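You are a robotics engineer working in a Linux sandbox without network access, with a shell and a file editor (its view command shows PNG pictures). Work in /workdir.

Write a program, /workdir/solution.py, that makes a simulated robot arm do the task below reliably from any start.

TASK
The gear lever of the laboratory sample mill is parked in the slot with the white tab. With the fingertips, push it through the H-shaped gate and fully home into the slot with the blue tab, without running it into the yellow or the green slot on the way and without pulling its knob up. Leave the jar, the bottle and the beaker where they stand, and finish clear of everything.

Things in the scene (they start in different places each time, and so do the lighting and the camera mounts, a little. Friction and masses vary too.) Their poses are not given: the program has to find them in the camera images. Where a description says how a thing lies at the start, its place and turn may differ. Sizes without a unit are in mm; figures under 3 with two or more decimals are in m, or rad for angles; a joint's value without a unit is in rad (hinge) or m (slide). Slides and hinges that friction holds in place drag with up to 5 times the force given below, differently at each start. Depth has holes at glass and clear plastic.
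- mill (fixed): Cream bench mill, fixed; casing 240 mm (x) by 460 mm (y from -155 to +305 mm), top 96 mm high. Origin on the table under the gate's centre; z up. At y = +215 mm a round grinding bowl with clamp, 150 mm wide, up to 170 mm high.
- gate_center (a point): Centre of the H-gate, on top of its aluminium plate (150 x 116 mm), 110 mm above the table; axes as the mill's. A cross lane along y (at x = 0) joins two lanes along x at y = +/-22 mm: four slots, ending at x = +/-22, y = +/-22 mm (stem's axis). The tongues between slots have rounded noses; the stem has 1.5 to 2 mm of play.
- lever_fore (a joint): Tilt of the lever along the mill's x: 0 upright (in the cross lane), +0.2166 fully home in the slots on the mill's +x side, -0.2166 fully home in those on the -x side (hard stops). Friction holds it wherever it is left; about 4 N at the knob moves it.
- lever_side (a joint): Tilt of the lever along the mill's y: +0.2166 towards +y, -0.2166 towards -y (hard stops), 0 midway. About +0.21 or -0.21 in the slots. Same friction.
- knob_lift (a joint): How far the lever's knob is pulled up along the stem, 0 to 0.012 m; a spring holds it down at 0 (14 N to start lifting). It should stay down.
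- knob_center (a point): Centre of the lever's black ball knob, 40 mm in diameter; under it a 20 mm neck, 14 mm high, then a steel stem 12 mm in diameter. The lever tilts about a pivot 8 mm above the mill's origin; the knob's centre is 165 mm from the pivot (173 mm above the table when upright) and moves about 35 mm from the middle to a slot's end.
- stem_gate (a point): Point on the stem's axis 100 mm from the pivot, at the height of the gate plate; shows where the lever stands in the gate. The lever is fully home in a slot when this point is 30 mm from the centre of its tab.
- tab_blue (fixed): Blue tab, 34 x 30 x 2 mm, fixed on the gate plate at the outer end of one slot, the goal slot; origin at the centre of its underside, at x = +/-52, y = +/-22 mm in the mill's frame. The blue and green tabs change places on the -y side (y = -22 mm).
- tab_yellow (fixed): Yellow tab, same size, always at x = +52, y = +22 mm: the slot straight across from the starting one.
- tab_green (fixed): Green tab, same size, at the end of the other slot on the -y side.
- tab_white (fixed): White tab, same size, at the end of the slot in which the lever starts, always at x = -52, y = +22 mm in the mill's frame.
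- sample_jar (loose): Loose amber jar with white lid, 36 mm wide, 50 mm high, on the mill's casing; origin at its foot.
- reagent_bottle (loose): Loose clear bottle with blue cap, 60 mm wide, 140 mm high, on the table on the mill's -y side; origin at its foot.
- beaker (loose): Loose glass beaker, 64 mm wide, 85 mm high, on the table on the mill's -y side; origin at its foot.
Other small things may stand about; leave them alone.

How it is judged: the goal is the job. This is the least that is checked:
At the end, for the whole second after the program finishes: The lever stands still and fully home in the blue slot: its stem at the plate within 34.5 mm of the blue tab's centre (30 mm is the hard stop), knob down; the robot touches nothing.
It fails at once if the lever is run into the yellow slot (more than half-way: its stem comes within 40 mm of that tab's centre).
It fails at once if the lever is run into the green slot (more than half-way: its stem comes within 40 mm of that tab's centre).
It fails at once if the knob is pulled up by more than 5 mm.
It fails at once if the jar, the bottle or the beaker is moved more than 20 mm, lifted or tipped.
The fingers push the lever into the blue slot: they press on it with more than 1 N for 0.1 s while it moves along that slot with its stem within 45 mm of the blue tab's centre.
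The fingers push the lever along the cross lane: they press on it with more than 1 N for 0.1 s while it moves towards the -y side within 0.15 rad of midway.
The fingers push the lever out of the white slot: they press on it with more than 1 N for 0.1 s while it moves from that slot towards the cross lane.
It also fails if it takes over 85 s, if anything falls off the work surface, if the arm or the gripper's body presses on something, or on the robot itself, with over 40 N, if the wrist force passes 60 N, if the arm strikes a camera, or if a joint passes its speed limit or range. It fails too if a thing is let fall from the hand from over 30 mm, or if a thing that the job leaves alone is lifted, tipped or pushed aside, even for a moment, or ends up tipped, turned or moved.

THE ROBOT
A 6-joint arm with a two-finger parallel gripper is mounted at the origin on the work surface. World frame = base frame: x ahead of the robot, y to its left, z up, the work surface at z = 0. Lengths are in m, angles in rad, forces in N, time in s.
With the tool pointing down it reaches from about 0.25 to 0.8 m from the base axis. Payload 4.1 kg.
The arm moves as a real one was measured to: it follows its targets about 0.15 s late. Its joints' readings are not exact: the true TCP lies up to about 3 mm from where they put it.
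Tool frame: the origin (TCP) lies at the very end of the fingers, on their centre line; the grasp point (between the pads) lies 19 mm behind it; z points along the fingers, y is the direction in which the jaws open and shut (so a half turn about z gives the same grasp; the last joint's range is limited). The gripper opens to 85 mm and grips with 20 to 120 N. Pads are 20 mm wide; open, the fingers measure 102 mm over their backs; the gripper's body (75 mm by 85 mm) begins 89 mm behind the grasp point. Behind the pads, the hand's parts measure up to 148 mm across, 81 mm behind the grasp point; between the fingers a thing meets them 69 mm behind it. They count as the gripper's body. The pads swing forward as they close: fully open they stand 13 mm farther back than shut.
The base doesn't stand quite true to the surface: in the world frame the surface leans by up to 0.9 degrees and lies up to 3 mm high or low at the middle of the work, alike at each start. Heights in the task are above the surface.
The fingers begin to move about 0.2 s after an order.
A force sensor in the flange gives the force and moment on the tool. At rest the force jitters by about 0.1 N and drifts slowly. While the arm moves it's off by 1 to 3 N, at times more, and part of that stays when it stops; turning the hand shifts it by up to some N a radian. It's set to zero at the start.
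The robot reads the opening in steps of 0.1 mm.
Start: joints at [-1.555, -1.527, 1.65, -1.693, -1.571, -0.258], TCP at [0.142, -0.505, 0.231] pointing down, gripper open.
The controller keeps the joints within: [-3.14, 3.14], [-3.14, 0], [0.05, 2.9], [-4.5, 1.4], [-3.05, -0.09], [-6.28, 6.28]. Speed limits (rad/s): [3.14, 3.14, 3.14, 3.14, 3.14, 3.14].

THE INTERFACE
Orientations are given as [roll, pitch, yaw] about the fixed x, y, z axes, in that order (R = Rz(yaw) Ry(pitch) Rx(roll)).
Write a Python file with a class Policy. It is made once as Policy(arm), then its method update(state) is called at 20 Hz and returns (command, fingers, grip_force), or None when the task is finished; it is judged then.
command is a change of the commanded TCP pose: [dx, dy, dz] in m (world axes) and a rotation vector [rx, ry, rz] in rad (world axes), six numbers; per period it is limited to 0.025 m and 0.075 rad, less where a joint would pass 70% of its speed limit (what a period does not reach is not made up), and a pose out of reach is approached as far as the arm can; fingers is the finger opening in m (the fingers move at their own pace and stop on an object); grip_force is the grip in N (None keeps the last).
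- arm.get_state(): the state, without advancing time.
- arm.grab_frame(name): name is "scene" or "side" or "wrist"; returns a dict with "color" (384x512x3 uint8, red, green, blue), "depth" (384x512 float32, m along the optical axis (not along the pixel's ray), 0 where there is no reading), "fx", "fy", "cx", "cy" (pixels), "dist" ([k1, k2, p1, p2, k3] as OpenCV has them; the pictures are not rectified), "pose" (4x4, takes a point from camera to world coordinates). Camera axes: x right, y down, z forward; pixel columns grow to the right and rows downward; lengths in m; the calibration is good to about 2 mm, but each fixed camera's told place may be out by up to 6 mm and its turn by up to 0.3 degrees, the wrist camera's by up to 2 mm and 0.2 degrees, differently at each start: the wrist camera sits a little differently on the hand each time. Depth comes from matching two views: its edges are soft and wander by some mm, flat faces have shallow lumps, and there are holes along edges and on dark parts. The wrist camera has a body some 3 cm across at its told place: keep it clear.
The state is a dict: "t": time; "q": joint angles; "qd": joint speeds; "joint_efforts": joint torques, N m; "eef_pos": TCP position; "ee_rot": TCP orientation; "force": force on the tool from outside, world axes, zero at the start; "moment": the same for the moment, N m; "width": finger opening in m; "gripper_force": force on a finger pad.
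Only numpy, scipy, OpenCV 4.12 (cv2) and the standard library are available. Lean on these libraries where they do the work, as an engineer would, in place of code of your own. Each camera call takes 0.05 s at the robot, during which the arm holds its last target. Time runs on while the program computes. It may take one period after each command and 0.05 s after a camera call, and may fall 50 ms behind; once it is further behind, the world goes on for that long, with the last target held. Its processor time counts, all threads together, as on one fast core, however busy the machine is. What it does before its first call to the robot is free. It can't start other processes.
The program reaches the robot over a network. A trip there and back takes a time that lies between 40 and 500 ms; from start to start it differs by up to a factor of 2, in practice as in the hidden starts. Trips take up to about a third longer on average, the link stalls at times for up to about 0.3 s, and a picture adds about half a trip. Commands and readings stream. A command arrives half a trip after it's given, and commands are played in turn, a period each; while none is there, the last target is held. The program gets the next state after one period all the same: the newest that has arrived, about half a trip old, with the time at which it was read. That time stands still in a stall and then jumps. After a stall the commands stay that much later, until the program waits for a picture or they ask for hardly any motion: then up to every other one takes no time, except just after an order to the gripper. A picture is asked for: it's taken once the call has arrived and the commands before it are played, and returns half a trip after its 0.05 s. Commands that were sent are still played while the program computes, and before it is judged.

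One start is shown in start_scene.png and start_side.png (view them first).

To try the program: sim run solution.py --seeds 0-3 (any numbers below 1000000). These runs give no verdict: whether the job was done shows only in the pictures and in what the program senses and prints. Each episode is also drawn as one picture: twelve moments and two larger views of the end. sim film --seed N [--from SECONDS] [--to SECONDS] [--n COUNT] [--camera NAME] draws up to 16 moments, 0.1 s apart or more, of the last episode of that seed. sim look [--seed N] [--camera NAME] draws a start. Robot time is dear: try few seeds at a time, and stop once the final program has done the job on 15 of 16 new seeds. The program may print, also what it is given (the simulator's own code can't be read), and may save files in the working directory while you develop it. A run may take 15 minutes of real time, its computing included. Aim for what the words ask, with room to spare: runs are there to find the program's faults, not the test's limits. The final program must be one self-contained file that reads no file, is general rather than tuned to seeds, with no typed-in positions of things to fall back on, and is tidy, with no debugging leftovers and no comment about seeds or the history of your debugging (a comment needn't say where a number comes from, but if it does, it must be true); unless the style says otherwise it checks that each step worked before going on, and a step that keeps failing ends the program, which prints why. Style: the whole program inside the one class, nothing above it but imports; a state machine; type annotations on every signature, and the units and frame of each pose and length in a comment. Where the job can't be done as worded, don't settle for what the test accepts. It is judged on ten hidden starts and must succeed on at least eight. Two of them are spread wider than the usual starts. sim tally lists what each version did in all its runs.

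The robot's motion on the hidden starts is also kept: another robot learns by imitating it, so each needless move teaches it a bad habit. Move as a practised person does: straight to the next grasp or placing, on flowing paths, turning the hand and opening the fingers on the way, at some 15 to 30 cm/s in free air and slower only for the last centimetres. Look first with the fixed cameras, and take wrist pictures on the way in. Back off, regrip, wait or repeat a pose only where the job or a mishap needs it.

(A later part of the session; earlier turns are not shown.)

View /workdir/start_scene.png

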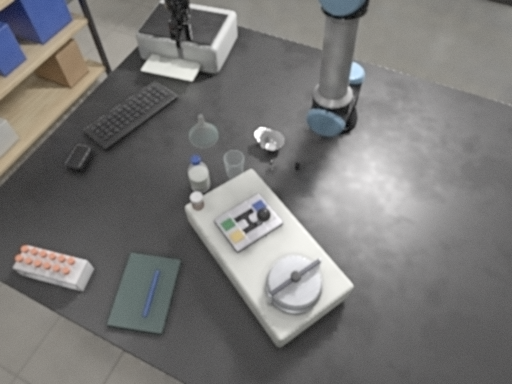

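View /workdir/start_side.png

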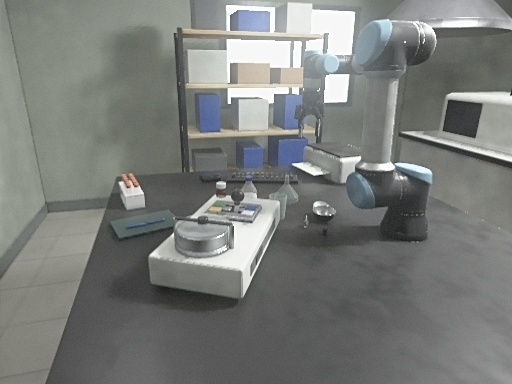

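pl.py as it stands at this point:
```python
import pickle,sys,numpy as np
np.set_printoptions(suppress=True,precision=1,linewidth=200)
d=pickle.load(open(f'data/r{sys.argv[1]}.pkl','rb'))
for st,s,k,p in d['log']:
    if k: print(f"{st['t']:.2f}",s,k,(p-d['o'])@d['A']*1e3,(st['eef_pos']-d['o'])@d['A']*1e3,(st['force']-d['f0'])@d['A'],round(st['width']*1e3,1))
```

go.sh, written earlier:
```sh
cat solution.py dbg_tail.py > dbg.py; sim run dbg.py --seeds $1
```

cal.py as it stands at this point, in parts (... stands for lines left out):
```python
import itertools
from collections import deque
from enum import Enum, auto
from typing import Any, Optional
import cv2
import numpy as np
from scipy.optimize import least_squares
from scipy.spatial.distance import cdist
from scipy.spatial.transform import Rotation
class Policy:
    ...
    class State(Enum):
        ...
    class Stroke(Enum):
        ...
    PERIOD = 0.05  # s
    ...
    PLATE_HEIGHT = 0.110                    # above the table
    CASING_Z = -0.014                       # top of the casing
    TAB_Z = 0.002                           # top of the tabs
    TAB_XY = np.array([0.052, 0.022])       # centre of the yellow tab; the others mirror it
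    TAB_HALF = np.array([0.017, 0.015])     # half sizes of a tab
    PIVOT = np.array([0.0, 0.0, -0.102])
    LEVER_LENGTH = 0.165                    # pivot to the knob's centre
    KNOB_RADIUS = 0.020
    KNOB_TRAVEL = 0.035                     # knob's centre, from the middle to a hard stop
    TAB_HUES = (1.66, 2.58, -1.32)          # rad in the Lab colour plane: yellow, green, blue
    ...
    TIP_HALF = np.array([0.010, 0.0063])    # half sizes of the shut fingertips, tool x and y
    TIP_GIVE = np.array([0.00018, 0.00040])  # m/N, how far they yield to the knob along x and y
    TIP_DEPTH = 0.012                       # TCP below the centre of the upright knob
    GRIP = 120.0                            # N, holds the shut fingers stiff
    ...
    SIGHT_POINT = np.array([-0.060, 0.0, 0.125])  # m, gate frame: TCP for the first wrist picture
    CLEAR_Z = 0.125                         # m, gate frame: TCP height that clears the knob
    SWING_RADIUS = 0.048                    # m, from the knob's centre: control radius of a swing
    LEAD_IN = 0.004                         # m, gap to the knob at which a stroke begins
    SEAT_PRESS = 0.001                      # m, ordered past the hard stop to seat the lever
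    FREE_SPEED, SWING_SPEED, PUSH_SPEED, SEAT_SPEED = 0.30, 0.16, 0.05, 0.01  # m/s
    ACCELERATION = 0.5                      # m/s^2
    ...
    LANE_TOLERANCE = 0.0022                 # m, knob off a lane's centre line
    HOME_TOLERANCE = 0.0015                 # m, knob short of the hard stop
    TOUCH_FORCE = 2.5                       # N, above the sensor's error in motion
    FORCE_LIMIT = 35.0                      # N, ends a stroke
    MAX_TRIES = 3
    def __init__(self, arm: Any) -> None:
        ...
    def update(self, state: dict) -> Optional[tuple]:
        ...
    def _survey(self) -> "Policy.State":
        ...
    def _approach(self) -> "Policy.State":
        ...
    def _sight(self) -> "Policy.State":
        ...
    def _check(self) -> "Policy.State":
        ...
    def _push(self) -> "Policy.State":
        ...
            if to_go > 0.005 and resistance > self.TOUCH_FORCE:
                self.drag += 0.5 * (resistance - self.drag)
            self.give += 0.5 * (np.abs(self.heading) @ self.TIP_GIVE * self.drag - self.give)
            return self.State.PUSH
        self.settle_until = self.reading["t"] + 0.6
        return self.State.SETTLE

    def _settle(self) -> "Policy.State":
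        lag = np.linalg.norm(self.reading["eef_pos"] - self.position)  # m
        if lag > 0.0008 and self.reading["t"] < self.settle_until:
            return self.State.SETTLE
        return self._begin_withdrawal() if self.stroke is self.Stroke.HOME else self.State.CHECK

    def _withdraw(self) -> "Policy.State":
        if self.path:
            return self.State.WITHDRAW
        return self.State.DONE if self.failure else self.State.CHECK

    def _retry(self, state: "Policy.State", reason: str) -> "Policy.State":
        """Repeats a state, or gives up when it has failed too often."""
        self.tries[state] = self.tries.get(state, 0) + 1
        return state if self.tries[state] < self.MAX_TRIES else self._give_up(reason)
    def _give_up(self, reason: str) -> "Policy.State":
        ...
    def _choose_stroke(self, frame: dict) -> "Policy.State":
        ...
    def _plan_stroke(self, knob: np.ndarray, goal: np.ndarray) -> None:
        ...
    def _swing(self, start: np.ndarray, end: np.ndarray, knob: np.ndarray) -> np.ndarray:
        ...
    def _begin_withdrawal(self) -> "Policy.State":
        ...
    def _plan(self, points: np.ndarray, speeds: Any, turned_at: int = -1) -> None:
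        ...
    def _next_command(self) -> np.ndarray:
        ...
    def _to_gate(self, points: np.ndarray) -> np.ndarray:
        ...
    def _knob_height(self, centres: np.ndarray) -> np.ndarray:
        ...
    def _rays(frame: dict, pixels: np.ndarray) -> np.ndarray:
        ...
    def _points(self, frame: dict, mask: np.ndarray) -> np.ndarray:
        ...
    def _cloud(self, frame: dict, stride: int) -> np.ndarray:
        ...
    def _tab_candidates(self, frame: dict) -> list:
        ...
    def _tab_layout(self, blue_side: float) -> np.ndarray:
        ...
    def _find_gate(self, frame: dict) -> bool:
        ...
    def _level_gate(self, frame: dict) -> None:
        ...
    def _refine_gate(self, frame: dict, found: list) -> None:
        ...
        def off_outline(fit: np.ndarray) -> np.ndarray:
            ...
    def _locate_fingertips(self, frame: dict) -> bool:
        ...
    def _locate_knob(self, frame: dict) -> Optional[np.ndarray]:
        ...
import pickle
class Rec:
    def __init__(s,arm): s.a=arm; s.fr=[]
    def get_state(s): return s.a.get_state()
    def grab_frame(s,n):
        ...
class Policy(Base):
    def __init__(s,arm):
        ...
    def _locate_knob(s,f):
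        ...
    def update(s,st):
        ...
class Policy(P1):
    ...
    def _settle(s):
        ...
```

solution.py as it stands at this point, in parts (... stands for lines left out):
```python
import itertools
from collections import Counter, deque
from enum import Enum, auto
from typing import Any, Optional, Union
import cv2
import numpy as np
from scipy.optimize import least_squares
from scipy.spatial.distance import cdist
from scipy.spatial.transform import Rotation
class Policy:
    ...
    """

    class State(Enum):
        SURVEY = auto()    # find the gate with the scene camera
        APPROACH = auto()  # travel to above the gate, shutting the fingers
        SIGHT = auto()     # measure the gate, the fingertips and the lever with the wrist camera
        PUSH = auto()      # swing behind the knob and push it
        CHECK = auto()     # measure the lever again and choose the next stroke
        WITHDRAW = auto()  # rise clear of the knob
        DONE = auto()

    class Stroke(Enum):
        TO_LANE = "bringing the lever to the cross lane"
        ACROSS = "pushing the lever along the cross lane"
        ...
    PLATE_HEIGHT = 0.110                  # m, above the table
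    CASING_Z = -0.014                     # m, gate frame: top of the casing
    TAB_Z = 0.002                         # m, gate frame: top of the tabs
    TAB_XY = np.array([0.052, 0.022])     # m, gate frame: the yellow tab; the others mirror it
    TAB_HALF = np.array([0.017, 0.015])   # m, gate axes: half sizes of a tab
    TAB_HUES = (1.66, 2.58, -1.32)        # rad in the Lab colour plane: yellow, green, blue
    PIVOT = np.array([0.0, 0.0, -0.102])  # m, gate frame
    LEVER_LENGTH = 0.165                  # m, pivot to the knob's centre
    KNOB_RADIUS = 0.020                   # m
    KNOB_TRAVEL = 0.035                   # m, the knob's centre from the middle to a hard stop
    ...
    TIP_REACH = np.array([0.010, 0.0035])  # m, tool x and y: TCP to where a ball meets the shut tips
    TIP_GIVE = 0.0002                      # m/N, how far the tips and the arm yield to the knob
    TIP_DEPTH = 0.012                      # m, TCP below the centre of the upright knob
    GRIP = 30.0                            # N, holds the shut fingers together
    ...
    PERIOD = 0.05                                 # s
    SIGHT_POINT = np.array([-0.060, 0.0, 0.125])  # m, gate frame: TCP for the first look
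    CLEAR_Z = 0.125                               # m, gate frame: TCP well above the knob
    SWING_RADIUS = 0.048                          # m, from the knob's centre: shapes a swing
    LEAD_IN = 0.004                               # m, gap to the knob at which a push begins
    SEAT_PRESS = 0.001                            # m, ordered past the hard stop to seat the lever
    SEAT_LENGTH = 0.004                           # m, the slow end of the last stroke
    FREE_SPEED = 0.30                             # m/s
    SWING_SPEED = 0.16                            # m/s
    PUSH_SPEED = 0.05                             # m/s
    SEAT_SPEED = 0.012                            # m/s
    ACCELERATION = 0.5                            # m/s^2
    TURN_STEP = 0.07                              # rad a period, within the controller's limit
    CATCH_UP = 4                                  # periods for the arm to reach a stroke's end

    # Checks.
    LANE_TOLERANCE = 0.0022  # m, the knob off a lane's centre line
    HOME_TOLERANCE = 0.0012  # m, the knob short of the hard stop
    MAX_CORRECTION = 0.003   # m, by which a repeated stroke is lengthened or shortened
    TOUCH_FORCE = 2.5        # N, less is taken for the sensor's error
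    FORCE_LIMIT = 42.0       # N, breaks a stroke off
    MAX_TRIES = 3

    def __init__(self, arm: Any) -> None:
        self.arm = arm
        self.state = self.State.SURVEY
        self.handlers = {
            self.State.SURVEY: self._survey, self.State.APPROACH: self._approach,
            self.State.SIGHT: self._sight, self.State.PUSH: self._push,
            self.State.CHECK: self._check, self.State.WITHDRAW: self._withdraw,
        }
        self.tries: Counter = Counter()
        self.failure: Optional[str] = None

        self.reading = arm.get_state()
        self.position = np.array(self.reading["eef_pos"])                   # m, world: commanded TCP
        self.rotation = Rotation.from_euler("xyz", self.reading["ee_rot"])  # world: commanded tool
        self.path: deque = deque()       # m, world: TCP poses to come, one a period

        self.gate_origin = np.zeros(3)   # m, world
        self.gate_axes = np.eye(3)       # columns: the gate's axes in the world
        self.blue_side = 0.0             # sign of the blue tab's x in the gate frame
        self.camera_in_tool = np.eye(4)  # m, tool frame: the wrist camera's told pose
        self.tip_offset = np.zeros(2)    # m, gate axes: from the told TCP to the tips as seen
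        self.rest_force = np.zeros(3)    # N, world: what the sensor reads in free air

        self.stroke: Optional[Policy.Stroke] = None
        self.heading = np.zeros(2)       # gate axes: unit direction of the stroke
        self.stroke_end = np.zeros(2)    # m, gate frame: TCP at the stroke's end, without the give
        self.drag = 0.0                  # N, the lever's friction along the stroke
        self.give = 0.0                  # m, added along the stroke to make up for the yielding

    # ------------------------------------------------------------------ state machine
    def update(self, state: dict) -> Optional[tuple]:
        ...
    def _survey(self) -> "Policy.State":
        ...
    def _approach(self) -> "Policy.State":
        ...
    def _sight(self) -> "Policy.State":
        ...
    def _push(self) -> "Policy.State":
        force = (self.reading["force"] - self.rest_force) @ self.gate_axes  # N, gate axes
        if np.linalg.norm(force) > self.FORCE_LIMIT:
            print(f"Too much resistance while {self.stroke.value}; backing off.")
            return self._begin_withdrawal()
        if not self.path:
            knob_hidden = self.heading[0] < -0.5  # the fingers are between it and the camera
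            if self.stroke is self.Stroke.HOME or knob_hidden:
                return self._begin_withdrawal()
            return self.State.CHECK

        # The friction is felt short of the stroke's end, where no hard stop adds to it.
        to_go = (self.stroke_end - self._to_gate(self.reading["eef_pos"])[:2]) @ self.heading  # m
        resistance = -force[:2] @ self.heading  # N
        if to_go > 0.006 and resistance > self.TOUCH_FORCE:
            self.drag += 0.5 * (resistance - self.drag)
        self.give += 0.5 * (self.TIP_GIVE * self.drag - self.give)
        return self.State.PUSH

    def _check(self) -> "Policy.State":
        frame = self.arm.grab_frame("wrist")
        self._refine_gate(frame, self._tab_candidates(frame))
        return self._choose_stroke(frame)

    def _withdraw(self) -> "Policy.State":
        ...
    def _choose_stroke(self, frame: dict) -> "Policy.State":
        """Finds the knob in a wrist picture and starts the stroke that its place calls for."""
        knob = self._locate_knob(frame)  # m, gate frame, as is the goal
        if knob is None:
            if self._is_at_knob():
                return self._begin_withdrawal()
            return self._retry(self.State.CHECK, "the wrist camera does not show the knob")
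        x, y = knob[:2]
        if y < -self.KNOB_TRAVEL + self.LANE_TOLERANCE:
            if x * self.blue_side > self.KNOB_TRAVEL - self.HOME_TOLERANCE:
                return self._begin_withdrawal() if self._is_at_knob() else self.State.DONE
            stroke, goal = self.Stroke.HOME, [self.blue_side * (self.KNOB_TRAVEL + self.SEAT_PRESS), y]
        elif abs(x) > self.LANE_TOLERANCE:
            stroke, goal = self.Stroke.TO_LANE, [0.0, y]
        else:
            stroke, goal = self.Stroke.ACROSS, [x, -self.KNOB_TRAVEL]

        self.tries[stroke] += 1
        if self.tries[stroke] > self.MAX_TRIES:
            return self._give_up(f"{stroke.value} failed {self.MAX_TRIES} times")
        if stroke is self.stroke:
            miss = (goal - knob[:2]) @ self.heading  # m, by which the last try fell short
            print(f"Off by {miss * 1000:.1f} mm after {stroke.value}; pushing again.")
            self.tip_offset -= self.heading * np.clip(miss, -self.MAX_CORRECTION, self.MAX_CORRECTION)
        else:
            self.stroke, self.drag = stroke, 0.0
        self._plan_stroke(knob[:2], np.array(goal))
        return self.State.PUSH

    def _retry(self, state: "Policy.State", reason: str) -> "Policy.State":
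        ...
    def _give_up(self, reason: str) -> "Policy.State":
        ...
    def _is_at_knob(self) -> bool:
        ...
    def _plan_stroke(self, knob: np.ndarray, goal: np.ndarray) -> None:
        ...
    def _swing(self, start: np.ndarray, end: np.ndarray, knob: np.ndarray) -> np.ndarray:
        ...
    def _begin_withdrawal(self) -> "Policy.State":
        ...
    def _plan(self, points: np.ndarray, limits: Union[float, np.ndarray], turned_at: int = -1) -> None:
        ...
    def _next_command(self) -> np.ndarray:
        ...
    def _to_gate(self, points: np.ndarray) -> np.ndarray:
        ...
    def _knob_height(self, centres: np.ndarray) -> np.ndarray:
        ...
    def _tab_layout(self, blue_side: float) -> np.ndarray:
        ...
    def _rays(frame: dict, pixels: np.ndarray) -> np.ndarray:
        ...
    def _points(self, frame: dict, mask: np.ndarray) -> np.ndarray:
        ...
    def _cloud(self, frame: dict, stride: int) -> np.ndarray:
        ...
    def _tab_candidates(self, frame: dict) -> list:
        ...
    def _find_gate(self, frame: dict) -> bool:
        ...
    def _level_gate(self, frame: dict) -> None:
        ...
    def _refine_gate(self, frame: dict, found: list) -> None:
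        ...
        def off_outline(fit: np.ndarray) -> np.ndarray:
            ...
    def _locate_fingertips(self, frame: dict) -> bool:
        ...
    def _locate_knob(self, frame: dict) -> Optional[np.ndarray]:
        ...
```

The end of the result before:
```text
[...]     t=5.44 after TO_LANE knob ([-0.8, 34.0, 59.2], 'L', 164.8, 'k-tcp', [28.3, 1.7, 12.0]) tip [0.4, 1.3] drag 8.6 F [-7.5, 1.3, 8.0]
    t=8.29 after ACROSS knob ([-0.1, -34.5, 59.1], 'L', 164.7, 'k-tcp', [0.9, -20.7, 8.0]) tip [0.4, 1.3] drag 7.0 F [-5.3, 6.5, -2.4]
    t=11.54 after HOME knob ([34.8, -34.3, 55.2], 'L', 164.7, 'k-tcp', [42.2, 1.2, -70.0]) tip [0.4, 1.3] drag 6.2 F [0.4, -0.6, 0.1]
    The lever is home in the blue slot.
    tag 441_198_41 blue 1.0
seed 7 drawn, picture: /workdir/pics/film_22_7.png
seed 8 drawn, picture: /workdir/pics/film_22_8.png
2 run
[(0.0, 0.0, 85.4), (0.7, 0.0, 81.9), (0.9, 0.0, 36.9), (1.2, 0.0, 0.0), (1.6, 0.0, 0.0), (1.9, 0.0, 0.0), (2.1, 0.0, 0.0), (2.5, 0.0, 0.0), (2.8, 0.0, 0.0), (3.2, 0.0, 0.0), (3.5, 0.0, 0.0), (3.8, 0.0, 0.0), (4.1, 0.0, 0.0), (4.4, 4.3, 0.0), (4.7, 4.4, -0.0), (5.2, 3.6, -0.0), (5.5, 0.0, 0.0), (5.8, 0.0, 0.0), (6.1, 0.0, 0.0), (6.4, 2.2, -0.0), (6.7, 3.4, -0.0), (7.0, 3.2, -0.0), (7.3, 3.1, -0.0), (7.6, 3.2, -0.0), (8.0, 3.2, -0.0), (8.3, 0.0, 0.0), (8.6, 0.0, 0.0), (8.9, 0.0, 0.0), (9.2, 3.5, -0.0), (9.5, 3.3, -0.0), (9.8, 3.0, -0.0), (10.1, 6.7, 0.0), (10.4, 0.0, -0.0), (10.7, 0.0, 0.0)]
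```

```bash
cd /workdir; sed -i 's/HOME_TOLERANCE = 0.0012/HOME_TOLERANCE = 0.0015/' solution.py; sim run solution.py --seeds 100-107
```

```text
seed 100: ran (13.1 s, 0.07 s of it while the program computed)
  peaks (forces smoothed over 0.04 s; joint_speed as a share of its limit): {'wrist_N': 19.72, 'joint_speed': 0.27}
  printed:
    The lever is home in the blue slot.
seed 101: ran (16.67 s, 0.07 s of it while the program computed)
  peaks (forces smoothed over 0.04 s; joint_speed as a share of its limit): {'wrist_N': 18.46, 'joint_speed': 0.22}
  printed:
    Off by 2.6 mm after bringing the lever to the cross lane; pushing again.
    Off by -2.4 mm after bringing the lever to the cross lane; pushing again.
    The lever is home in the blue slot.
seed 102: ran (12.95 s, 0.07 s of it while the program computed)
  peaks (forces smoothed over 0.04 s; joint_speed as a share of its limit): {'wrist_N': 19.35, 'joint_speed': 0.25}
  printed:
    The lever is home in the blue slot.
seed 103: ran (12.12 s, 0.07 s of it while the program computed)
  peaks (forces smoothed over 0.04 s; joint_speed as a share of its limit): {'wrist_N': 12.52, 'joint_speed': 0.22}
  printed:
    The lever is home in the blue slot.
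seed 104: ran (13.27 s, 0.05 s of it while the program computed)
  peaks (forces smoothed over 0.04 s; joint_speed as a share of its limit): {'wrist_N': 12.09, 'joint_speed': 0.27}
  printed:
    The lever is home in the blue slot.
seed 105: ran (13.46 s, 0.07 s of it while the program computed)
  peaks (forces smoothed over 0.04 s; joint_speed as a share of its limit): {'wrist_N': 12.02, 'joint_speed': 0.27}
  printed:
    The lever is home in the blue slot.
seed 106: ran (13.1 s, 0.06 s of it while the program computed)
  peaks (forces smoothed over 0.04 s; joint_speed as a share of its limit): {'wrist_N': 12.35, 'joint_speed': 0.22}
  printed:
    The lever is home in the blue slot.
seed 107: ran (12.64 s, 0.07 s of it while the program computed)
  peaks (forces smoothed over 0.04 s; joint_speed as a share of its limit): {'wrist_N': 22.38, 'joint_speed': 0.26}
  printed:
    The lever is home in the blue slot.
seed 100 drawn, picture: /workdir/pics/film_30_100.png
seed 101 drawn, picture: /workdir/pics/film_30_101.png
seed 102 drawn, picture: /workdir/pics/film_30_102.png
seed 103 drawn, picture: /workdir/pics/film_30_103.png
seed 104 drawn, picture: /workdir/pics/film_30_104.png
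seed 105 drawn, picture: /workdir/pics/film_30_105.png
seed 106 drawn, picture: /workdir/pics/film_30_106.png
seed 107 drawn, picture: /workdir/pics/film_30_107.png
8 run
```

```bash
cd /workdir; rm data/r*; sh go.sh 101; python3 pl.py $(ls data | grep '^r' | sed 's/^r//;s/.pkl//') | sed -n '15,75p'
```

```text
seed 101: ran (16.67 s, 0.07 s of it while the program computed)
  peaks (forces smoothed over 0.04 s; joint_speed as a share of its limit): {'wrist_N': 18.46, 'joint_speed': 0.22}
  printed:
    t=2.92 after None knob ([-26.6, 34.6, 57.2], 'L', 165.0, 'k-tcp', [28.9, 36.5, -66.3]) tip [-0.3, 0.6] drag 0.0 F [0.6, -0.2, -0.3]
    t=4.86 after TO_LANE knob ([-2.6, 34.3, 59.2], 'L', 164.9, 'k-tcp', [26.4, 0.7, 12.2]) tip [-0.3, 0.6] drag 7.4 F [-7.8, 0.6, 6.2]
    Off by 2.6 mm after bringing the lever to the cross lane; pushing again.
    t=6.08 after TO_LANE knob ([2.4, 34.4, 59.1], 'L', 164.8, 'k-tcp', [28.0, 0.6, 11.8]) tip [-2.9, 0.6] drag 7.6 F [-6.6, 0.5, 2.6]
    Off by -2.4 mm after bringing the lever to the cross lane; pushing again.
    t=8.97 after TO_LANE knob ([-0.3, 34.4, 59.2], 'L', 164.8, 'k-tcp', [10.4, 0.1, -65.9]) tip [-0.5, 0.6] drag 7.6 F [1.0, -0.1, -0.1]
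    t=11.96 after ACROSS knob ([0.4, -35.3, 59.0], 'L', 164.8, 'k-tcp', [-0.1, -21.9, 7.9]) tip [-0.5, 0.6] drag 5.1 F [-5.4, 7.5, -0.6]
    t=15.20 after HOME knob ([34.7, -35.2, 55.2], 'L', 164.8, 'k-tcp', [41.6, 0.2, -70.1]) tip [-0.5, 0.6] drag 6.2 F [0.6, -0.2, -0.4]
    The lever is home in the blue slot.
    tag 566_-64_-14 blue 1.0
seed 101 drawn, picture: /workdir/pics/film_31_101.png
1 run
3.76 PUSH TO_LANE [-65.2  32.5  45.7] [-67.4  17.7  76.3] [0.2 0.1 0.9] 0.0
3.81 PUSH TO_LANE [-63.3  33.8  42.7] [-67.7  21.1  69.4] [0.4 0.  0.5] 0.0
3.86 PUSH TO_LANE [-61.4  34.4  41.2] [-67.6  24.3  62.7] [ 0.5 -0.1  0.5] 0.0
3.91 PUSH TO_LANE [-59.8  34.6  40.9] [-67.1  27.2  56.7] [0.2 0.1 0.3] 0.0
3.96 PUSH TO_LANE [-58.2  34.6  41.4] [-66.1  29.7  51.6] [-0.3 -0.2 -0.7] 0.0
3.97 PUSH TO_LANE [-55.8  34.6  42.1] [-65.9  30.   50.8] [-0.9  0.3 -0.4] 0.0
3.97 PUSH TO_LANE [-53.5  34.6  42.7] [-65.9  30.   50.8] [-0.9  0.3 -0.4] 0.0
3.97 PUSH TO_LANE [-51.1  34.6  43.3] [-65.9  30.   50.8] [-0.9  0.3 -0.4] 0.0
4.16 PUSH TO_LANE [-48.7  34.6  43.9] [-61.   34.1  41.9] [ 1.  -0.7 -0.2] 0.0
4.21 PUSH TO_LANE [-46.3  34.6  44.5] [-60.4  34.3  41.4] [ 0.3 -0.2 -0. ] 0.0
4.26 PUSH TO_LANE [-43.9  34.6  45. ] [-59.6  34.4  41.3] [-0.1 -0.4 -0.3] 0.0
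4.31 PUSH TO_LANE [-41.5  34.6  45.4] [-58.3  34.5  41.6] [0.1 0.2 0.1] 0.0
4.36 PUSH TO_LANE [-39.   34.6  45.9] [-56.5  34.5  42. ] [-0.   0.  -0.7] 0.0
4.41 PUSH TO_LANE [-36.5  34.6  46.3] [-54.4  34.5  42.5] [-2.6  0.4 -0.7] 0.0
4.46 PUSH TO_LANE [-33.7  34.6  46.6] [-52.8  34.6  42.8] [-7.5  0.6  1.6] 0.0
4.51 PUSH TO_LANE [-30.9  34.6  47. ] [-50.6  34.7  43.4] [-8.2  1.1  2.3] 0.0
4.56 PUSH TO_LANE [-28.8  34.6  47.2] [-48.2  34.7  44. ] [-7.8  0.9  2.5] 0.0
4.61 PUSH TO_LANE [-28.1  34.6  47.3] [-45.8  34.7  44.5] [-7.2  0.7  3. ] 0.0
4.66 PUSH TO_LANE [-28.   34.6  47.3] [-43.4  34.7  45. ] [-7.4  0.7  3.7] 0.0
4.71 PUSH TO_LANE [-27.9  34.6  47.3] [-40.9  34.7  45.5] [-7.5  0.5  4.2] 0.0
4.76 PUSH TO_LANE [-27.9  34.6  47.3] [-38.3  34.7  46. ] [-7.4  0.7  4.7] 0.0
4.81 PUSH TO_LANE [-27.9  34.6  47.3] [-35.6  34.8  46.5] [-7.4  0.7  5.2] 0.0
4.86 PUSH TO_LANE [-27.7  34.6  47.3] [-33.1  34.8  46.8] [-7.8  0.6  6.2] 0.0
5.08 PUSH TO_LANE [-29.   34.6  47.3] [-28.5  34.8  47.5] [-7.   1.1  7.2] -0.0
5.12 PUSH TO_LANE [-31.6  34.6  47.2] [-28.4  34.8  47.5] [-7.2  0.6  7.2] -0.0
5.17 PUSH TO_LANE [-35.2  34.6  47.2] [-28.3  34.8  47.5] [-6.9  0.8  7.1] -0.0
5.22 PUSH TO_LANE [-38.2  34.6  47.2] [-28.3  34.7  47.5] [-5.7  0.3  6.3] -0.0
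5.28 PUSH TO_LANE [-40.2  34.6  47.1] [-28.9  34.7  47.5] [ 0.6 -0.5  0.6] -0.0
5.33 PUSH TO_LANE [-41.   34.6  47. ] [-30.4  34.6  47.3] [ 1.3 -0.5  0.2] 0.0
5.38 PUSH TO_LANE [-40.6  34.6  46.9] [-32.7  34.6  47.2] [ 1.1 -0.2 -0.3] 0.0
5.42 PUSH TO_LANE [-39.1  34.7  46.8] [-35.2  34.6  47.2] [ 0.7  0.1 -0.6] 0.0
5.47 PUSH TO_LANE [-36.5  34.7  46.8] [-37.4  34.6  47.1] [ 0.7 -0.6 -0.8] 0.0
5.53 PUSH TO_LANE [-33.5  34.7  46.8] [-38.9  34.6  47.1] [ 0.5 -0.7 -1. ] 0.0
5.58 PUSH TO_LANE [-31.6  34.7  46.8] [-39.5  34.7  47.1] [ 0.5  0.1 -0.7] 0.0
5.62 PUSH TO_LANE [-30.6  34.7  46.8] [-39.1  34.7  47. ] [ 0.6 -0.1 -0.7] 0.0
5.67 PUSH TO_LANE [-28.9  34.7  47.1] [-37.7  34.7  46.9] [ 0.2  0.2 -0.5] 0.0
5.72 PUSH TO_LANE [-26.6  34.7  47.4] [-35.8  34.7  46.9] [0.3 0.4 0. ] 0.0
5.78 PUSH TO_LANE [-24.9  34.7  47.6] [-33.9  34.7  46.9] [ 0.7  0.3 -0.6] 0.0
5.83 PUSH TO_LANE [-24.4  34.7  47.6] [-32.3  34.7  46.9] [ 0.   0.2 -0.4] 0.0
5.88 PUSH TO_LANE [-24.4  34.7  47.6] [-30.5  34.7  47. ] [ 0.2  0.3 -0.5] 0.0
5.92 PUSH TO_LANE [-24.4  34.7  47.6] [-28.7  34.7  47.2] [-1.9 -0.3 -0.1] 0.0
5.97 PUSH TO_LANE [-24.4  34.7  47.6] [-27.5  34.7  47.2] [-7.4  0.4  2.9] 0.0
6.03 PUSH TO_LANE [-24.4  34.7  47.6] [-26.4  34.8  47.3] [-6.8  0.6  2.6] 0.0
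6.08 PUSH TO_LANE [-25.8  34.7  47.6] [-25.7  34.8  47.4] [-6.6  0.6  2.6] 0.0
6.27 PUSH TO_LANE [-27.9  35.2  47.6] [-25.   34.8  47.5] [-6.8  0.3  2. ] 0.0
6.32 PUSH TO_LANE [-30.4  37.   47.6] [-25.   34.8  47.5] [-6.8  0.2  1.9] 0.0
6.37 PUSH TO_LANE [-32.2  40.2  47.6] [-25.1  34.8  47.5] [-4.9  0.2  1.5] 0.0
6.42 PUSH TO_LANE [-33.2  44.8  47.6] [-25.6  34.8  47.5] [ 0.3 -0.8 -0.7] 0.0
6.47 PUSH TO_LANE [-32.9  50.2  47.5] [-26.8  35.2  47.5] [ 1.4 -0.9 -0.4] 0.0
6.52 PUSH TO_LANE [-31.3  56.   47.5] [-28.4  36.3  47.6] [ 0.7 -0.8 -0.4] 0.0
6.57 PUSH TO_LANE [-28.4  61.6  47.5] [-30.1  38.4  47.6] [ 0.4 -1.  -0.2] 0.0
6.62 PUSH TO_LANE [-24.4  66.8  47.4] [-31.4  41.7  47.6] [ 0.1 -1.  -0.5] 0.0
6.67 PUSH TO_LANE [-19.3  71.2  47.4] [-31.9  45.9  47.6] [-0.1 -1.1 -0.1] 0.0
6.72 PUSH TO_LANE [-13.3  74.7  47.3] [-31.3  50.8  47.5] [-0.1 -0.2  0.3] 0.0
6.77 PUSH TO_LANE [-6.8 77.1 47.3] [-29.6  56.   47.6] [-0.2  0.3 -0.3] 0.0
6.82 PUSH TO_LANE [ 0.1 78.3 47.3] [-26.8  61.1  47.6] [-0.  -0.1  0.2] 0.0
6.87 PUSH TO_LANE [ 7.1 78.2 47.2] [-22.9  65.8  47.6] [-0.7 -0.   0.2] 0.0
6.92 PUSH TO_LANE [14.  77.  47.2] [-18.1  69.9  47.6] [-0.1 -0.1  0.6] 0.0
6.97 PUSH TO_LANE [20.6 74.5 47.1] [-12.5  73.2  47.6] [ 0.2  0.5 -0.6] 0.0
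7.02 PUSH TO_LANE [26.5 71.  47.1] [-6.3 75.4 47.5] [-0.1  1.  -0.4] 0.0
7.07 PUSH TO_LANE [31.7 66.4 47.1] [ 0.2 76.6 47.5] [ 0.7  0.3 -0. ] 0.0
```

```bash
cd /workdir; python3 - <<'E'
s=open('solution.py').read()
def rep(a,b):
    global s
    assert s.count(a)==1,a
    s=s.replace(a,b)
rep('''        CHECK = auto() ''','''        SETTLE = auto()    # make sure that the arm has reached the stroke's end
        CHECK = auto() ''')
rep('''            self.State.CHECK: self._check, self.State.WITHDRAW: self._withdraw,
''','''            self.State.SETTLE: self._settle, self.State.CHECK: self._check,
            self.State.WITHDRAW: self._withdraw,
''')
rep('''            knob_hidden = self.heading[0] < -0.5  # the fingers are between it and the camera
            if self.stroke is self.Stroke.HOME or knob_hidden:
                return self._begin_withdrawal()
            return self.State.CHECK
''','''            self.settle_until = self.reading["t"] + self.SETTLE_TIME
            return self.State.SETTLE
''')
rep('''    def _check(self)''','''    def _settle(self) -> "Policy.State":
        lag = (self.position - self.reading["eef_pos"]) @ self.gate_axes[:, :2] @ self.heading  # m
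        if lag > self.SETTLE_LAG + self.give and self.reading["t"] < self.settle_until:
            return self.State.SETTLE
        knob_hidden = self.heading[0] < -0.5  # the fingers are between it and the camera
        if self.stroke is self.Stroke.HOME or knob_hidden:
            return self._begin_withdrawal()
        return self.State.CHECK

    def _check(self)''')
rep('''    MAX_CORRECTION''' + " = 0.003 ",'''    SETTLE_LAG = 0.0007      # m, the TCP behind its target, beyond the give, to count as there
    SETTLE_TIME = 0.6        # s, the longest wait for that
    MAX_CORRECTION = 0.003 ''')
rep('''to make up for the yielding
''','''to make up for the yielding
        self.settle_until = 0.0          # s
''')
open('solution.py','w').write(s)
E
sh go.sh 101; sim run solution.py --seeds 200-207
```

```text
seed 101: ran (12.52 s, 0.07 s of it while the program computed)
  peaks (forces smoothed over 0.04 s; joint_speed as a share of its limit): {'wrist_N': 17.02, 'joint_speed': 0.22}
  printed:
    t=2.92 after None knob ([-26.6, 34.6, 57.2], 'L', 165.0, 'k-tcp', [28.9, 36.5, -66.3]) tip [-0.3, 0.6] drag 0.0 F [0.6, -0.2, -0.3]
    t=4.96 after TO_LANE knob ([-1.2, 34.3, 59.2], 'L', 164.8, 'k-tcp', [27.9, 0.7, 12.2]) tip [-0.3, 0.6] drag 7.4 F [-6.9, 0.9, 7.0]
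    t=7.83 after ACROSS knob ([-0.1, -35.3, 59.0], 'L', 164.8, 'k-tcp', [0.2, -22.3, 7.9]) tip [-0.3, 0.6] drag 5.7 F [-3.4, 5.6, -3.8]
    t=11.07 after HOME knob ([34.5, -35.0, 55.2], 'L', 164.7, 'k-tcp', [41.8, 0.1, -70.1]) tip [-0.3, 0.6] drag 6.2 F [0.7, -0.5, -0.2]
    The lever is home in the blue slot.
    tag 566_-64_-14 blue 1.0
seed 101 drawn, picture: /workdir/pics/film_32_101.png
1 run
seed 200: ran (12.86 s, 0.07 s of it while the program computed)
  peaks (forces smoothed over 0.04 s; joint_speed as a share of its limit): {'wrist_N': 19.8, 'joint_speed': 0.24}
  printed:
    The lever is home in the blue slot.
seed 201: ran (12.33 s, 0.07 s of it while the program computed)
  peaks (forces smoothed over 0.04 s; joint_speed as a share of its limit): {'wrist_N': 17.53, 'joint_speed': 0.24}
  printed:
    The lever is home in the blue slot.
seed 202: ran (12.47 s, 0.07 s of it while the program computed)
  peaks (forces smoothed over 0.04 s; joint_speed as a share of its limit): {'wrist_N': 14.38, 'joint_speed': 0.22}
  printed:
    The lever is home in the blue slot.
seed 203: ran (12.38 s, 0.07 s of it while the program computed)
  peaks (forces smoothed over 0.04 s; joint_speed as a share of its limit): {'wrist_N': 20.83, 'joint_speed': 0.24}
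  printed:
    The lever is home in the blue slot.
seed 204: ran (13.32 s, 0.06 s of it while the program computed)
  peaks (forces smoothed over 0.04 s; joint_speed as a share of its limit): {'wrist_N': 19.02, 'joint_speed': 0.24}
  printed:
    The lever is home in the blue slot.
seed 205: ran (12.82 s, 0.06 s of it while the program computed)
  peaks (forces smoothed over 0.04 s; joint_speed as a share of its limit): {'wrist_N': 19.39, 'joint_speed': 0.24}
  printed:
    The lever is home in the blue slot.
seed 206: ran (12.71 s, 0.07 s of it while the program computed)
  peaks (forces smoothed over 0.04 s; joint_speed as a share of its limit): {'wrist_N': 13.17, 'joint_speed': 0.22}
  printed:
    The lever is home in the blue slot.
seed 207: ran (12.51 s, 0.07 s of it while the program computed)
  peaks (forces smoothed over 0.04 s; joint_speed as a share of its limit): {'wrist_N': 12.8, 'joint_speed': 0.22}
  printed:
    The lever is home in the blue slot.
seed 200 drawn, picture: /workdir/pics/film_40_200.png
seed 201 drawn, picture: /workdir/pics/film_40_201.png
seed 202 drawn, picture: /workdir/pics/film_40_202.png
seed 203 drawn, picture: /workdir/pics/film_40_203.png
seed 204 drawn, picture: /workdir/pics/film_40_204.png
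seed 205 drawn, picture: /workdir/pics/film_40_205.png
seed 206 drawn, picture: /workdir/pics/film_40_206.png
seed 207 drawn, picture: /workdir/pics/film_40_207.png
8 run
```

```bash
cd /workdir; sim run solution.py --seeds 208-215; python3 - <<'E'
import cv2,glob,numpy as np
fs=[sorted(glob.glob(f'pics/film_*_{s}.png'))[-1] for s in range(200,216)]
ims=[cv2.imread(f) for f in fs]
cv2.imwrite('a.png',np.vstack([np.hstack([cv2.resize(i[675:,:600],(440,330),interpolation=cv2.INTER_AREA) for i in ims[r*4:r*4+4]]) for r in range(4)]))
cv2.imwrite('b.png',np.vstack([np.hstack([np.hstack([i[:225,:300],i[450:675,900:]]) for i in ims[r*3:r*3+3]]+[np.zeros((225,600,3),np.uint8)]*(3-len(ims[r*3:r*3+3]))) for r in range(6)]))
E
sim tally
```

View /workdir/a.png

View /workdir/b.png

```text
seed 208: ran (13.12 s, 0.07 s of it while the program computed)
  peaks (forces smoothed over 0.04 s; joint_speed as a share of its limit): {'wrist_N': 11.2, 'joint_speed': 0.25}
  printed:
    The lever is home in the blue slot.
seed 209: ran (12.93 s, 0.07 s of it while the program computed)
  peaks (forces smoothed over 0.04 s; joint_speed as a share of its limit): {'wrist_N': 18.37, 'joint_speed': 0.23}
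  printed:
    The lever is home in the blue slot.
seed 210: ran (13.47 s, 0.07 s of it while the program computed)
  peaks (forces smoothed over 0.04 s; joint_speed as a share of its limit): {'wrist_N': 18.72, 'joint_speed': 0.24}
  printed:
    The lever is home in the blue slot.
seed 211: ran (12.13 s, 0.07 s of it while the program computed)
  peaks (forces smoothed over 0.04 s; joint_speed as a share of its limit): {'wrist_N': 13.6, 'joint_speed': 0.23}
  printed:
    The lever is home in the blue slot.
seed 212: ran (12.6 s, 0.06 s of it while the program computed)
  peaks (forces smoothed over 0.04 s; joint_speed as a share of its limit): {'wrist_N': 14.22, 'joint_speed': 0.24}
  printed:
    The lever is home in the blue slot.
seed 213: ran (12.36 s, 0.07 s of it while the program computed)
  peaks (forces smoothed over 0.04 s; joint_speed as a share of its limit): {'wrist_N': 15.85, 'joint_speed': 0.24}
  printed:
    The lever is home in the blue slot.
seed 214: ran (12.72 s, 0.07 s of it while the program computed)
  peaks (forces smoothed over 0.04 s; joint_speed as a share of its limit): {'wrist_N': 13.26, 'joint_speed': 0.23}
  printed:
    The lever is home in the blue slot.
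seed 215: ran (12.68 s, 0.06 s of it while the program computed)
  peaks (forces smoothed over 0.04 s; joint_speed as a share of its limit): {'wrist_N': 12.94, 'joint_speed': 0.22}
  printed:
    The lever is home in the blue slot.
seed 208 drawn, picture: /workdir/pics/film_48_208.png
seed 209 drawn, picture: /workdir/pics/film_48_209.png
seed 210 drawn, picture: /workdir/pics/film_48_210.png
seed 211 drawn, picture: /workdir/pics/film_48_211.png
seed 212 drawn, picture: /workdir/pics/film_48_212.png
seed 213 drawn, picture: /workdir/pics/film_48_213.png
seed 214 drawn, picture: /workdir/pics/film_48_214.png
seed 215 drawn, picture: /workdir/pics/film_48_215.png
8 run
version 1, probe.py: 6 runs, on seeds 0-5; peak wrist force 0 N, highest fall 0 mm, largest shift of a thing to be left alone 0 mm
version 2, probe2.py: 2 runs, on seeds 0-1; peak wrist force 15 N, highest fall 0 mm, largest shift of a thing to be left alone 0 mm
version 3, dbg.py: 3 runs, on seeds 0-2; peak wrist force 12 N, highest fall 0 mm, largest shift of a thing to be left alone 0 mm
version 4, cal.py: 3 runs, on seeds 3-5; peak wrist force 29 N, highest fall 0 mm, largest shift of a thing to be left alone 0 mm
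version 5, dbg.py: 4 runs, on seeds 6-9; peak wrist force 18 N, highest fall 0 mm, largest shift of a thing to be left alone 0 mm
version 6, fa.py: 1 runs, on seeds 10; peak wrist force 25 N, highest fall 0 mm, largest shift of a thing to be left alone 0 mm
version 7, fb.py: 1 runs, on seeds 9; peak wrist force 29 N, highest fall 0 mm, largest shift of a thing to be left alone 0 mm
version 8, dbg.py: 2 runs, on seeds 7-8; peak wrist force 20 N, highest fall 0 mm, largest shift of a thing to be left alone 0 mm
version 9, solution.py: 8 runs, on seeds 100-107; peak wrist force 22 N, highest fall 0 mm, largest shift of a thing to be left alone 0 mm
version 10, dbg.py: 1 runs, on seeds 101; peak wrist force 18 N, highest fall 0 mm, largest shift of a thing to be left alone 0 mm
version 11, dbg.py: 1 runs, on seeds 101; peak wrist force 17 N, highest fall 0 mm, largest shift of a thing to be left alone 0 mm
version 12, solution.py as it stands: 16 runs, on seeds 200-215; peak wrist force 21 N, highest fall 0 mm, largest shift of a thing to be left alone 0 mm
```

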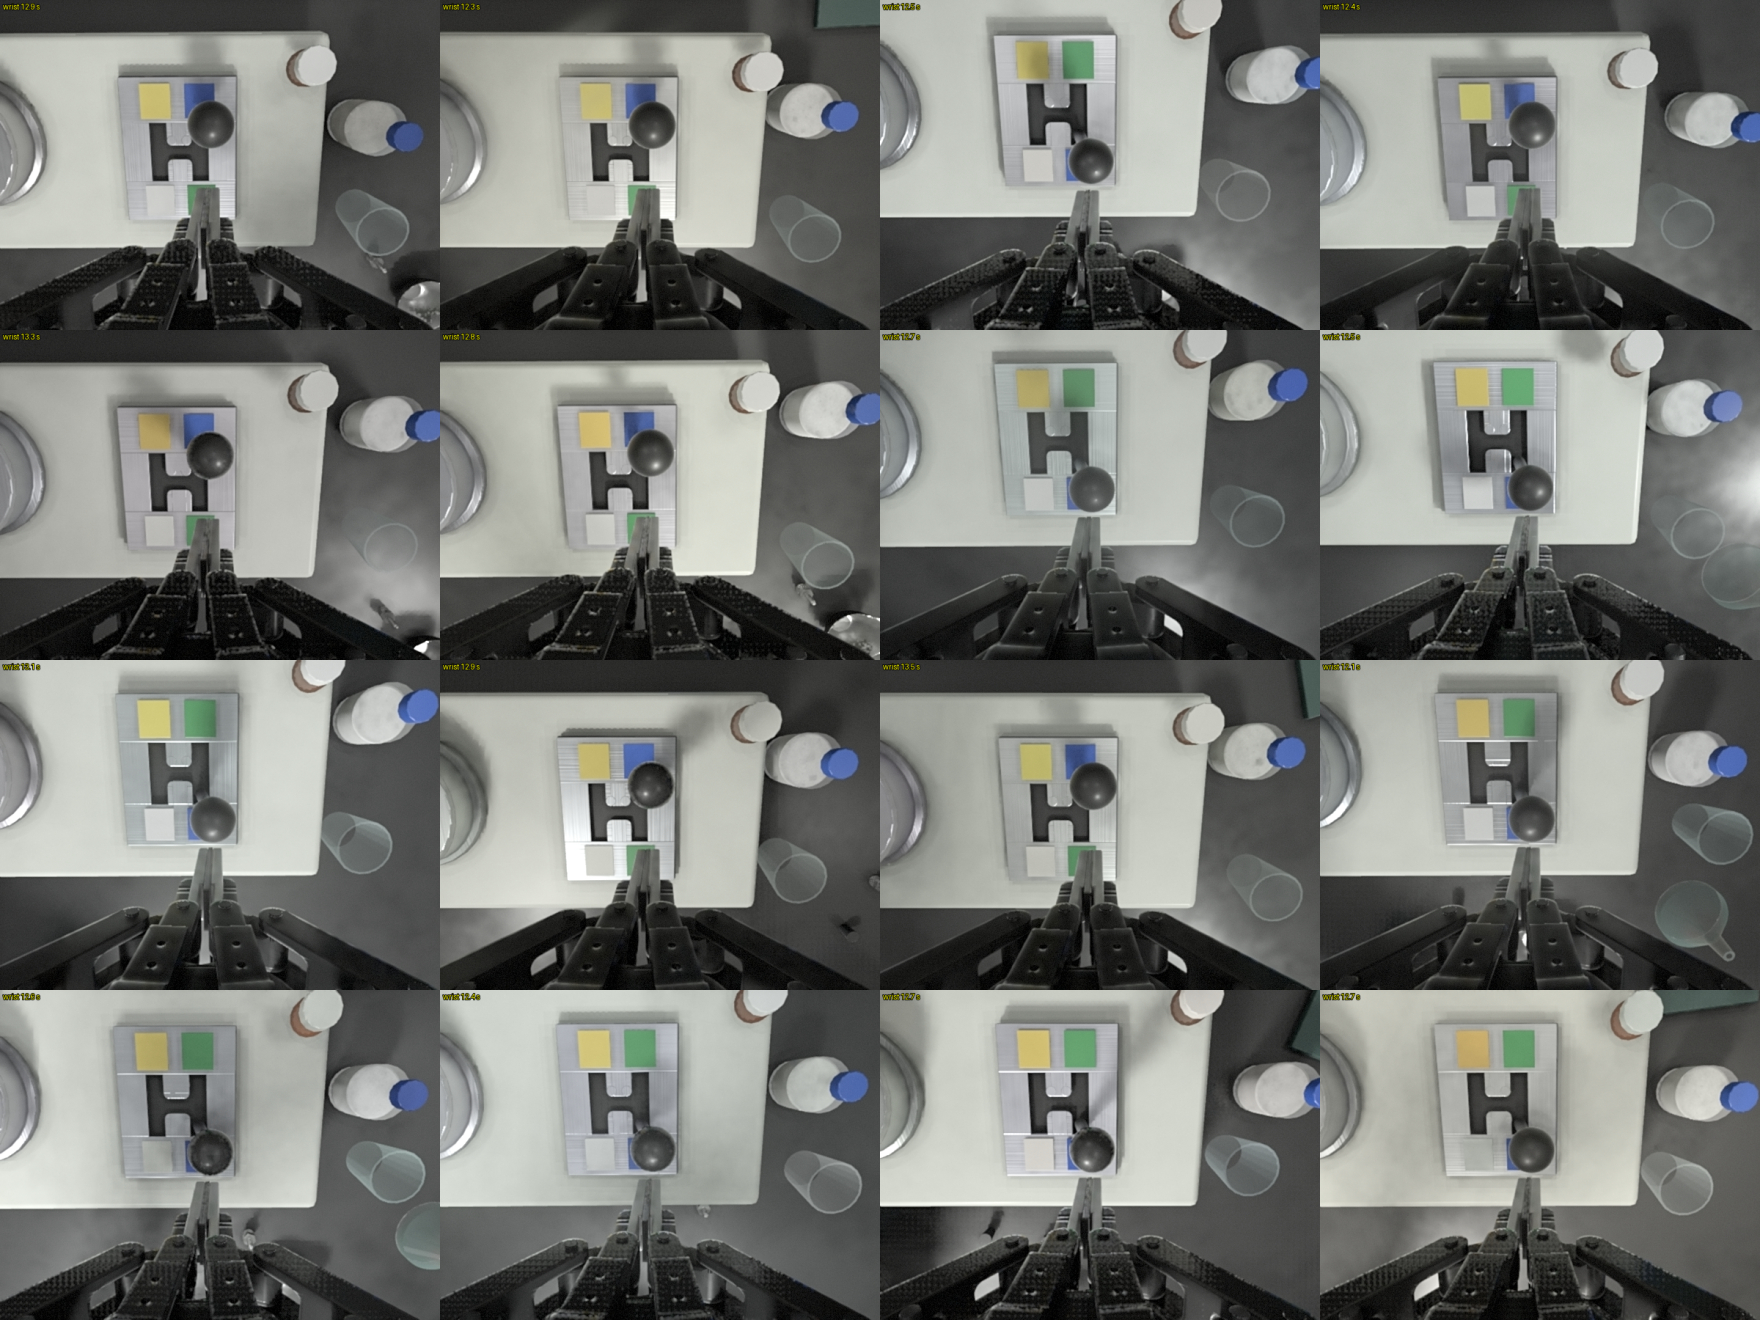

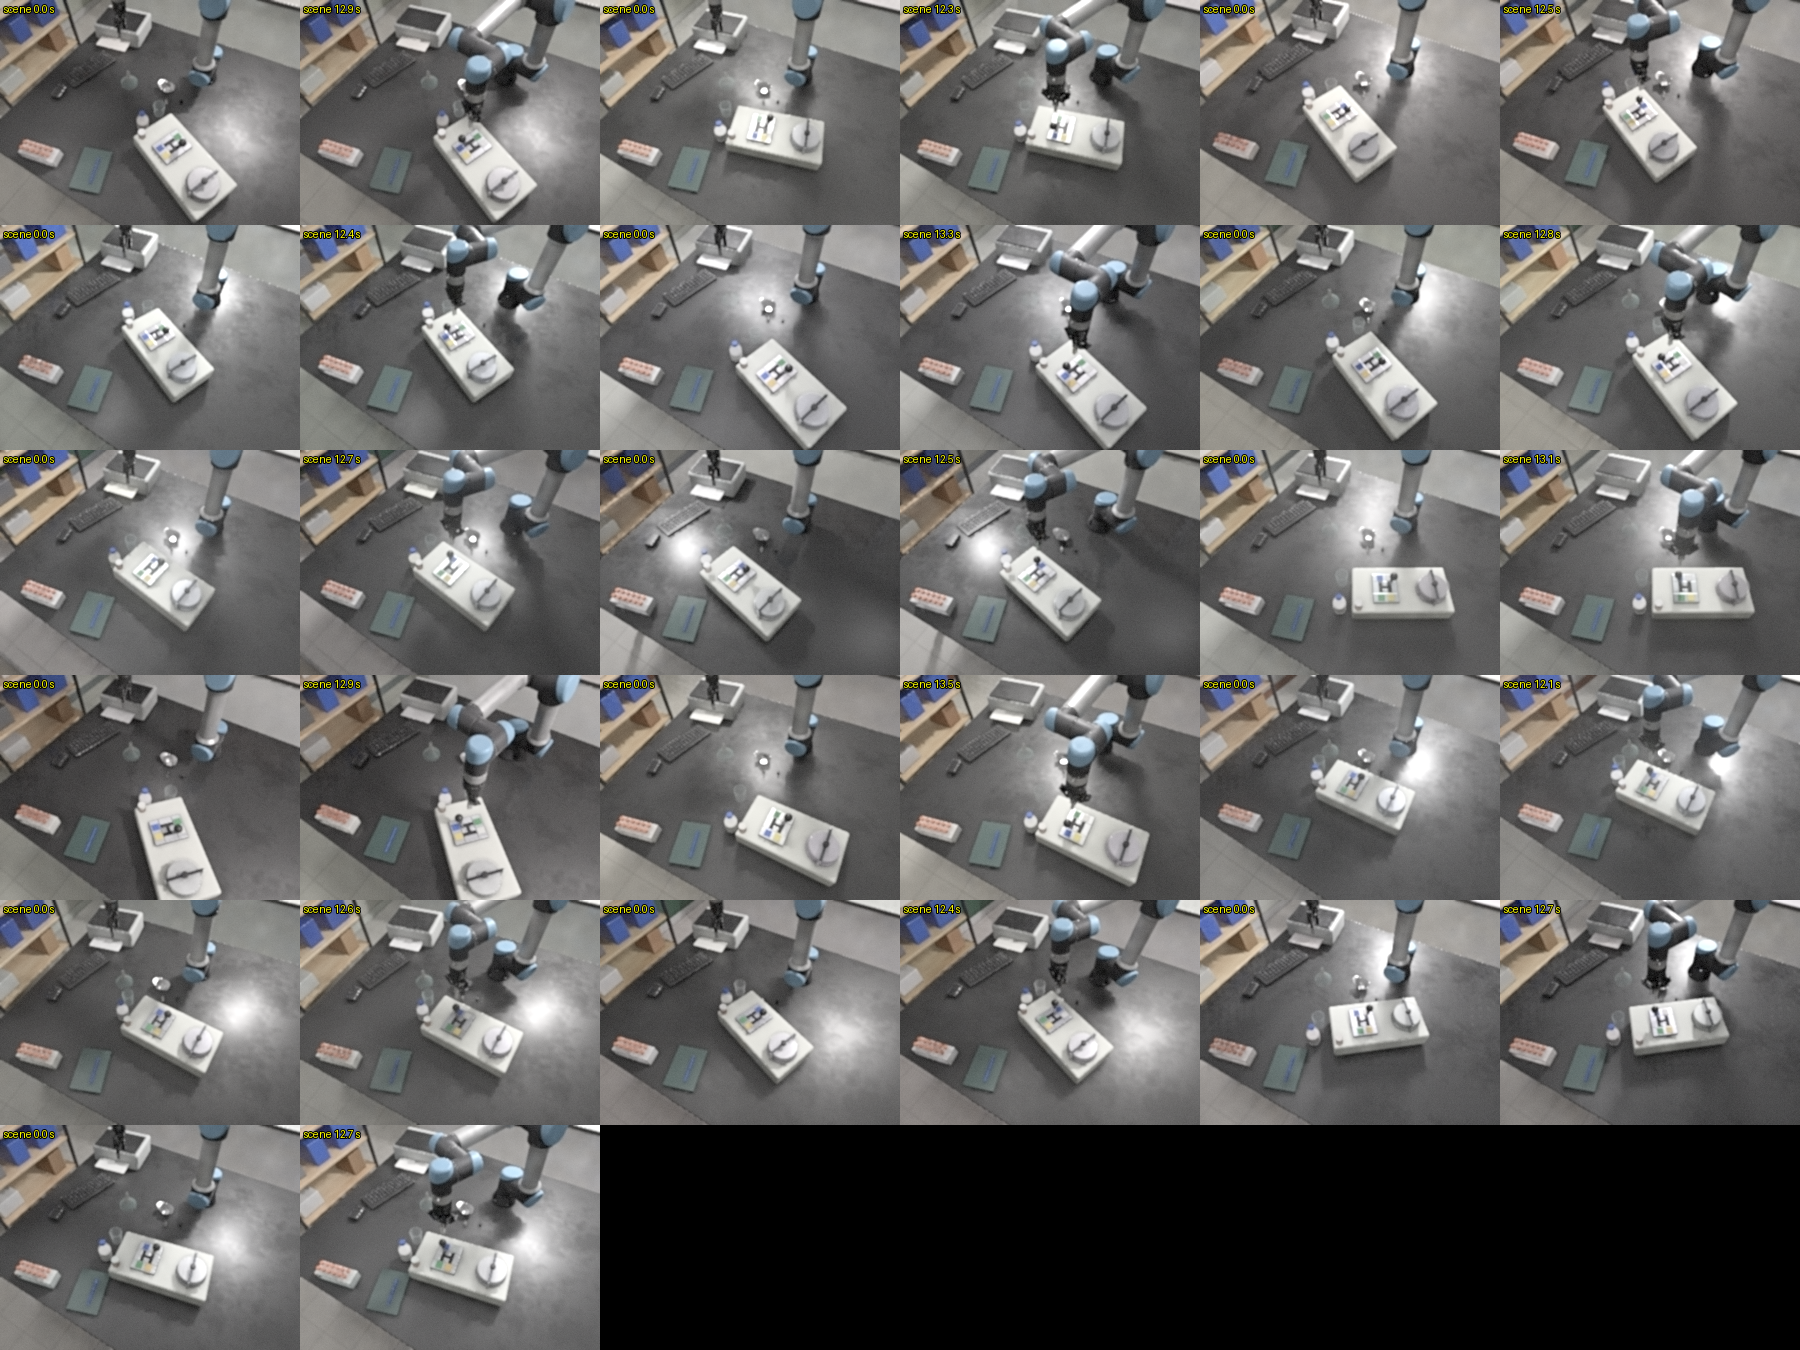

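```bash
cd /workdir; rm -rf data __pycache__ a.png b.png c.png t?.py v.py probe*.py dbg*.py cal.py fa.py fb.py pl.py im.py go.sh; ls; grep -nE "seed|pickle|open\(|debug" solution.py; sim tally | tail -1
```

```text
pics
solution.py
start_scene.png
start_side.png
version 12, solution.py as it stands: 16 runs, on seeds 200-215; peak wrist force 21 N, highest fall 0 mm, largest shift of a thing to be left alone 0 mm
```

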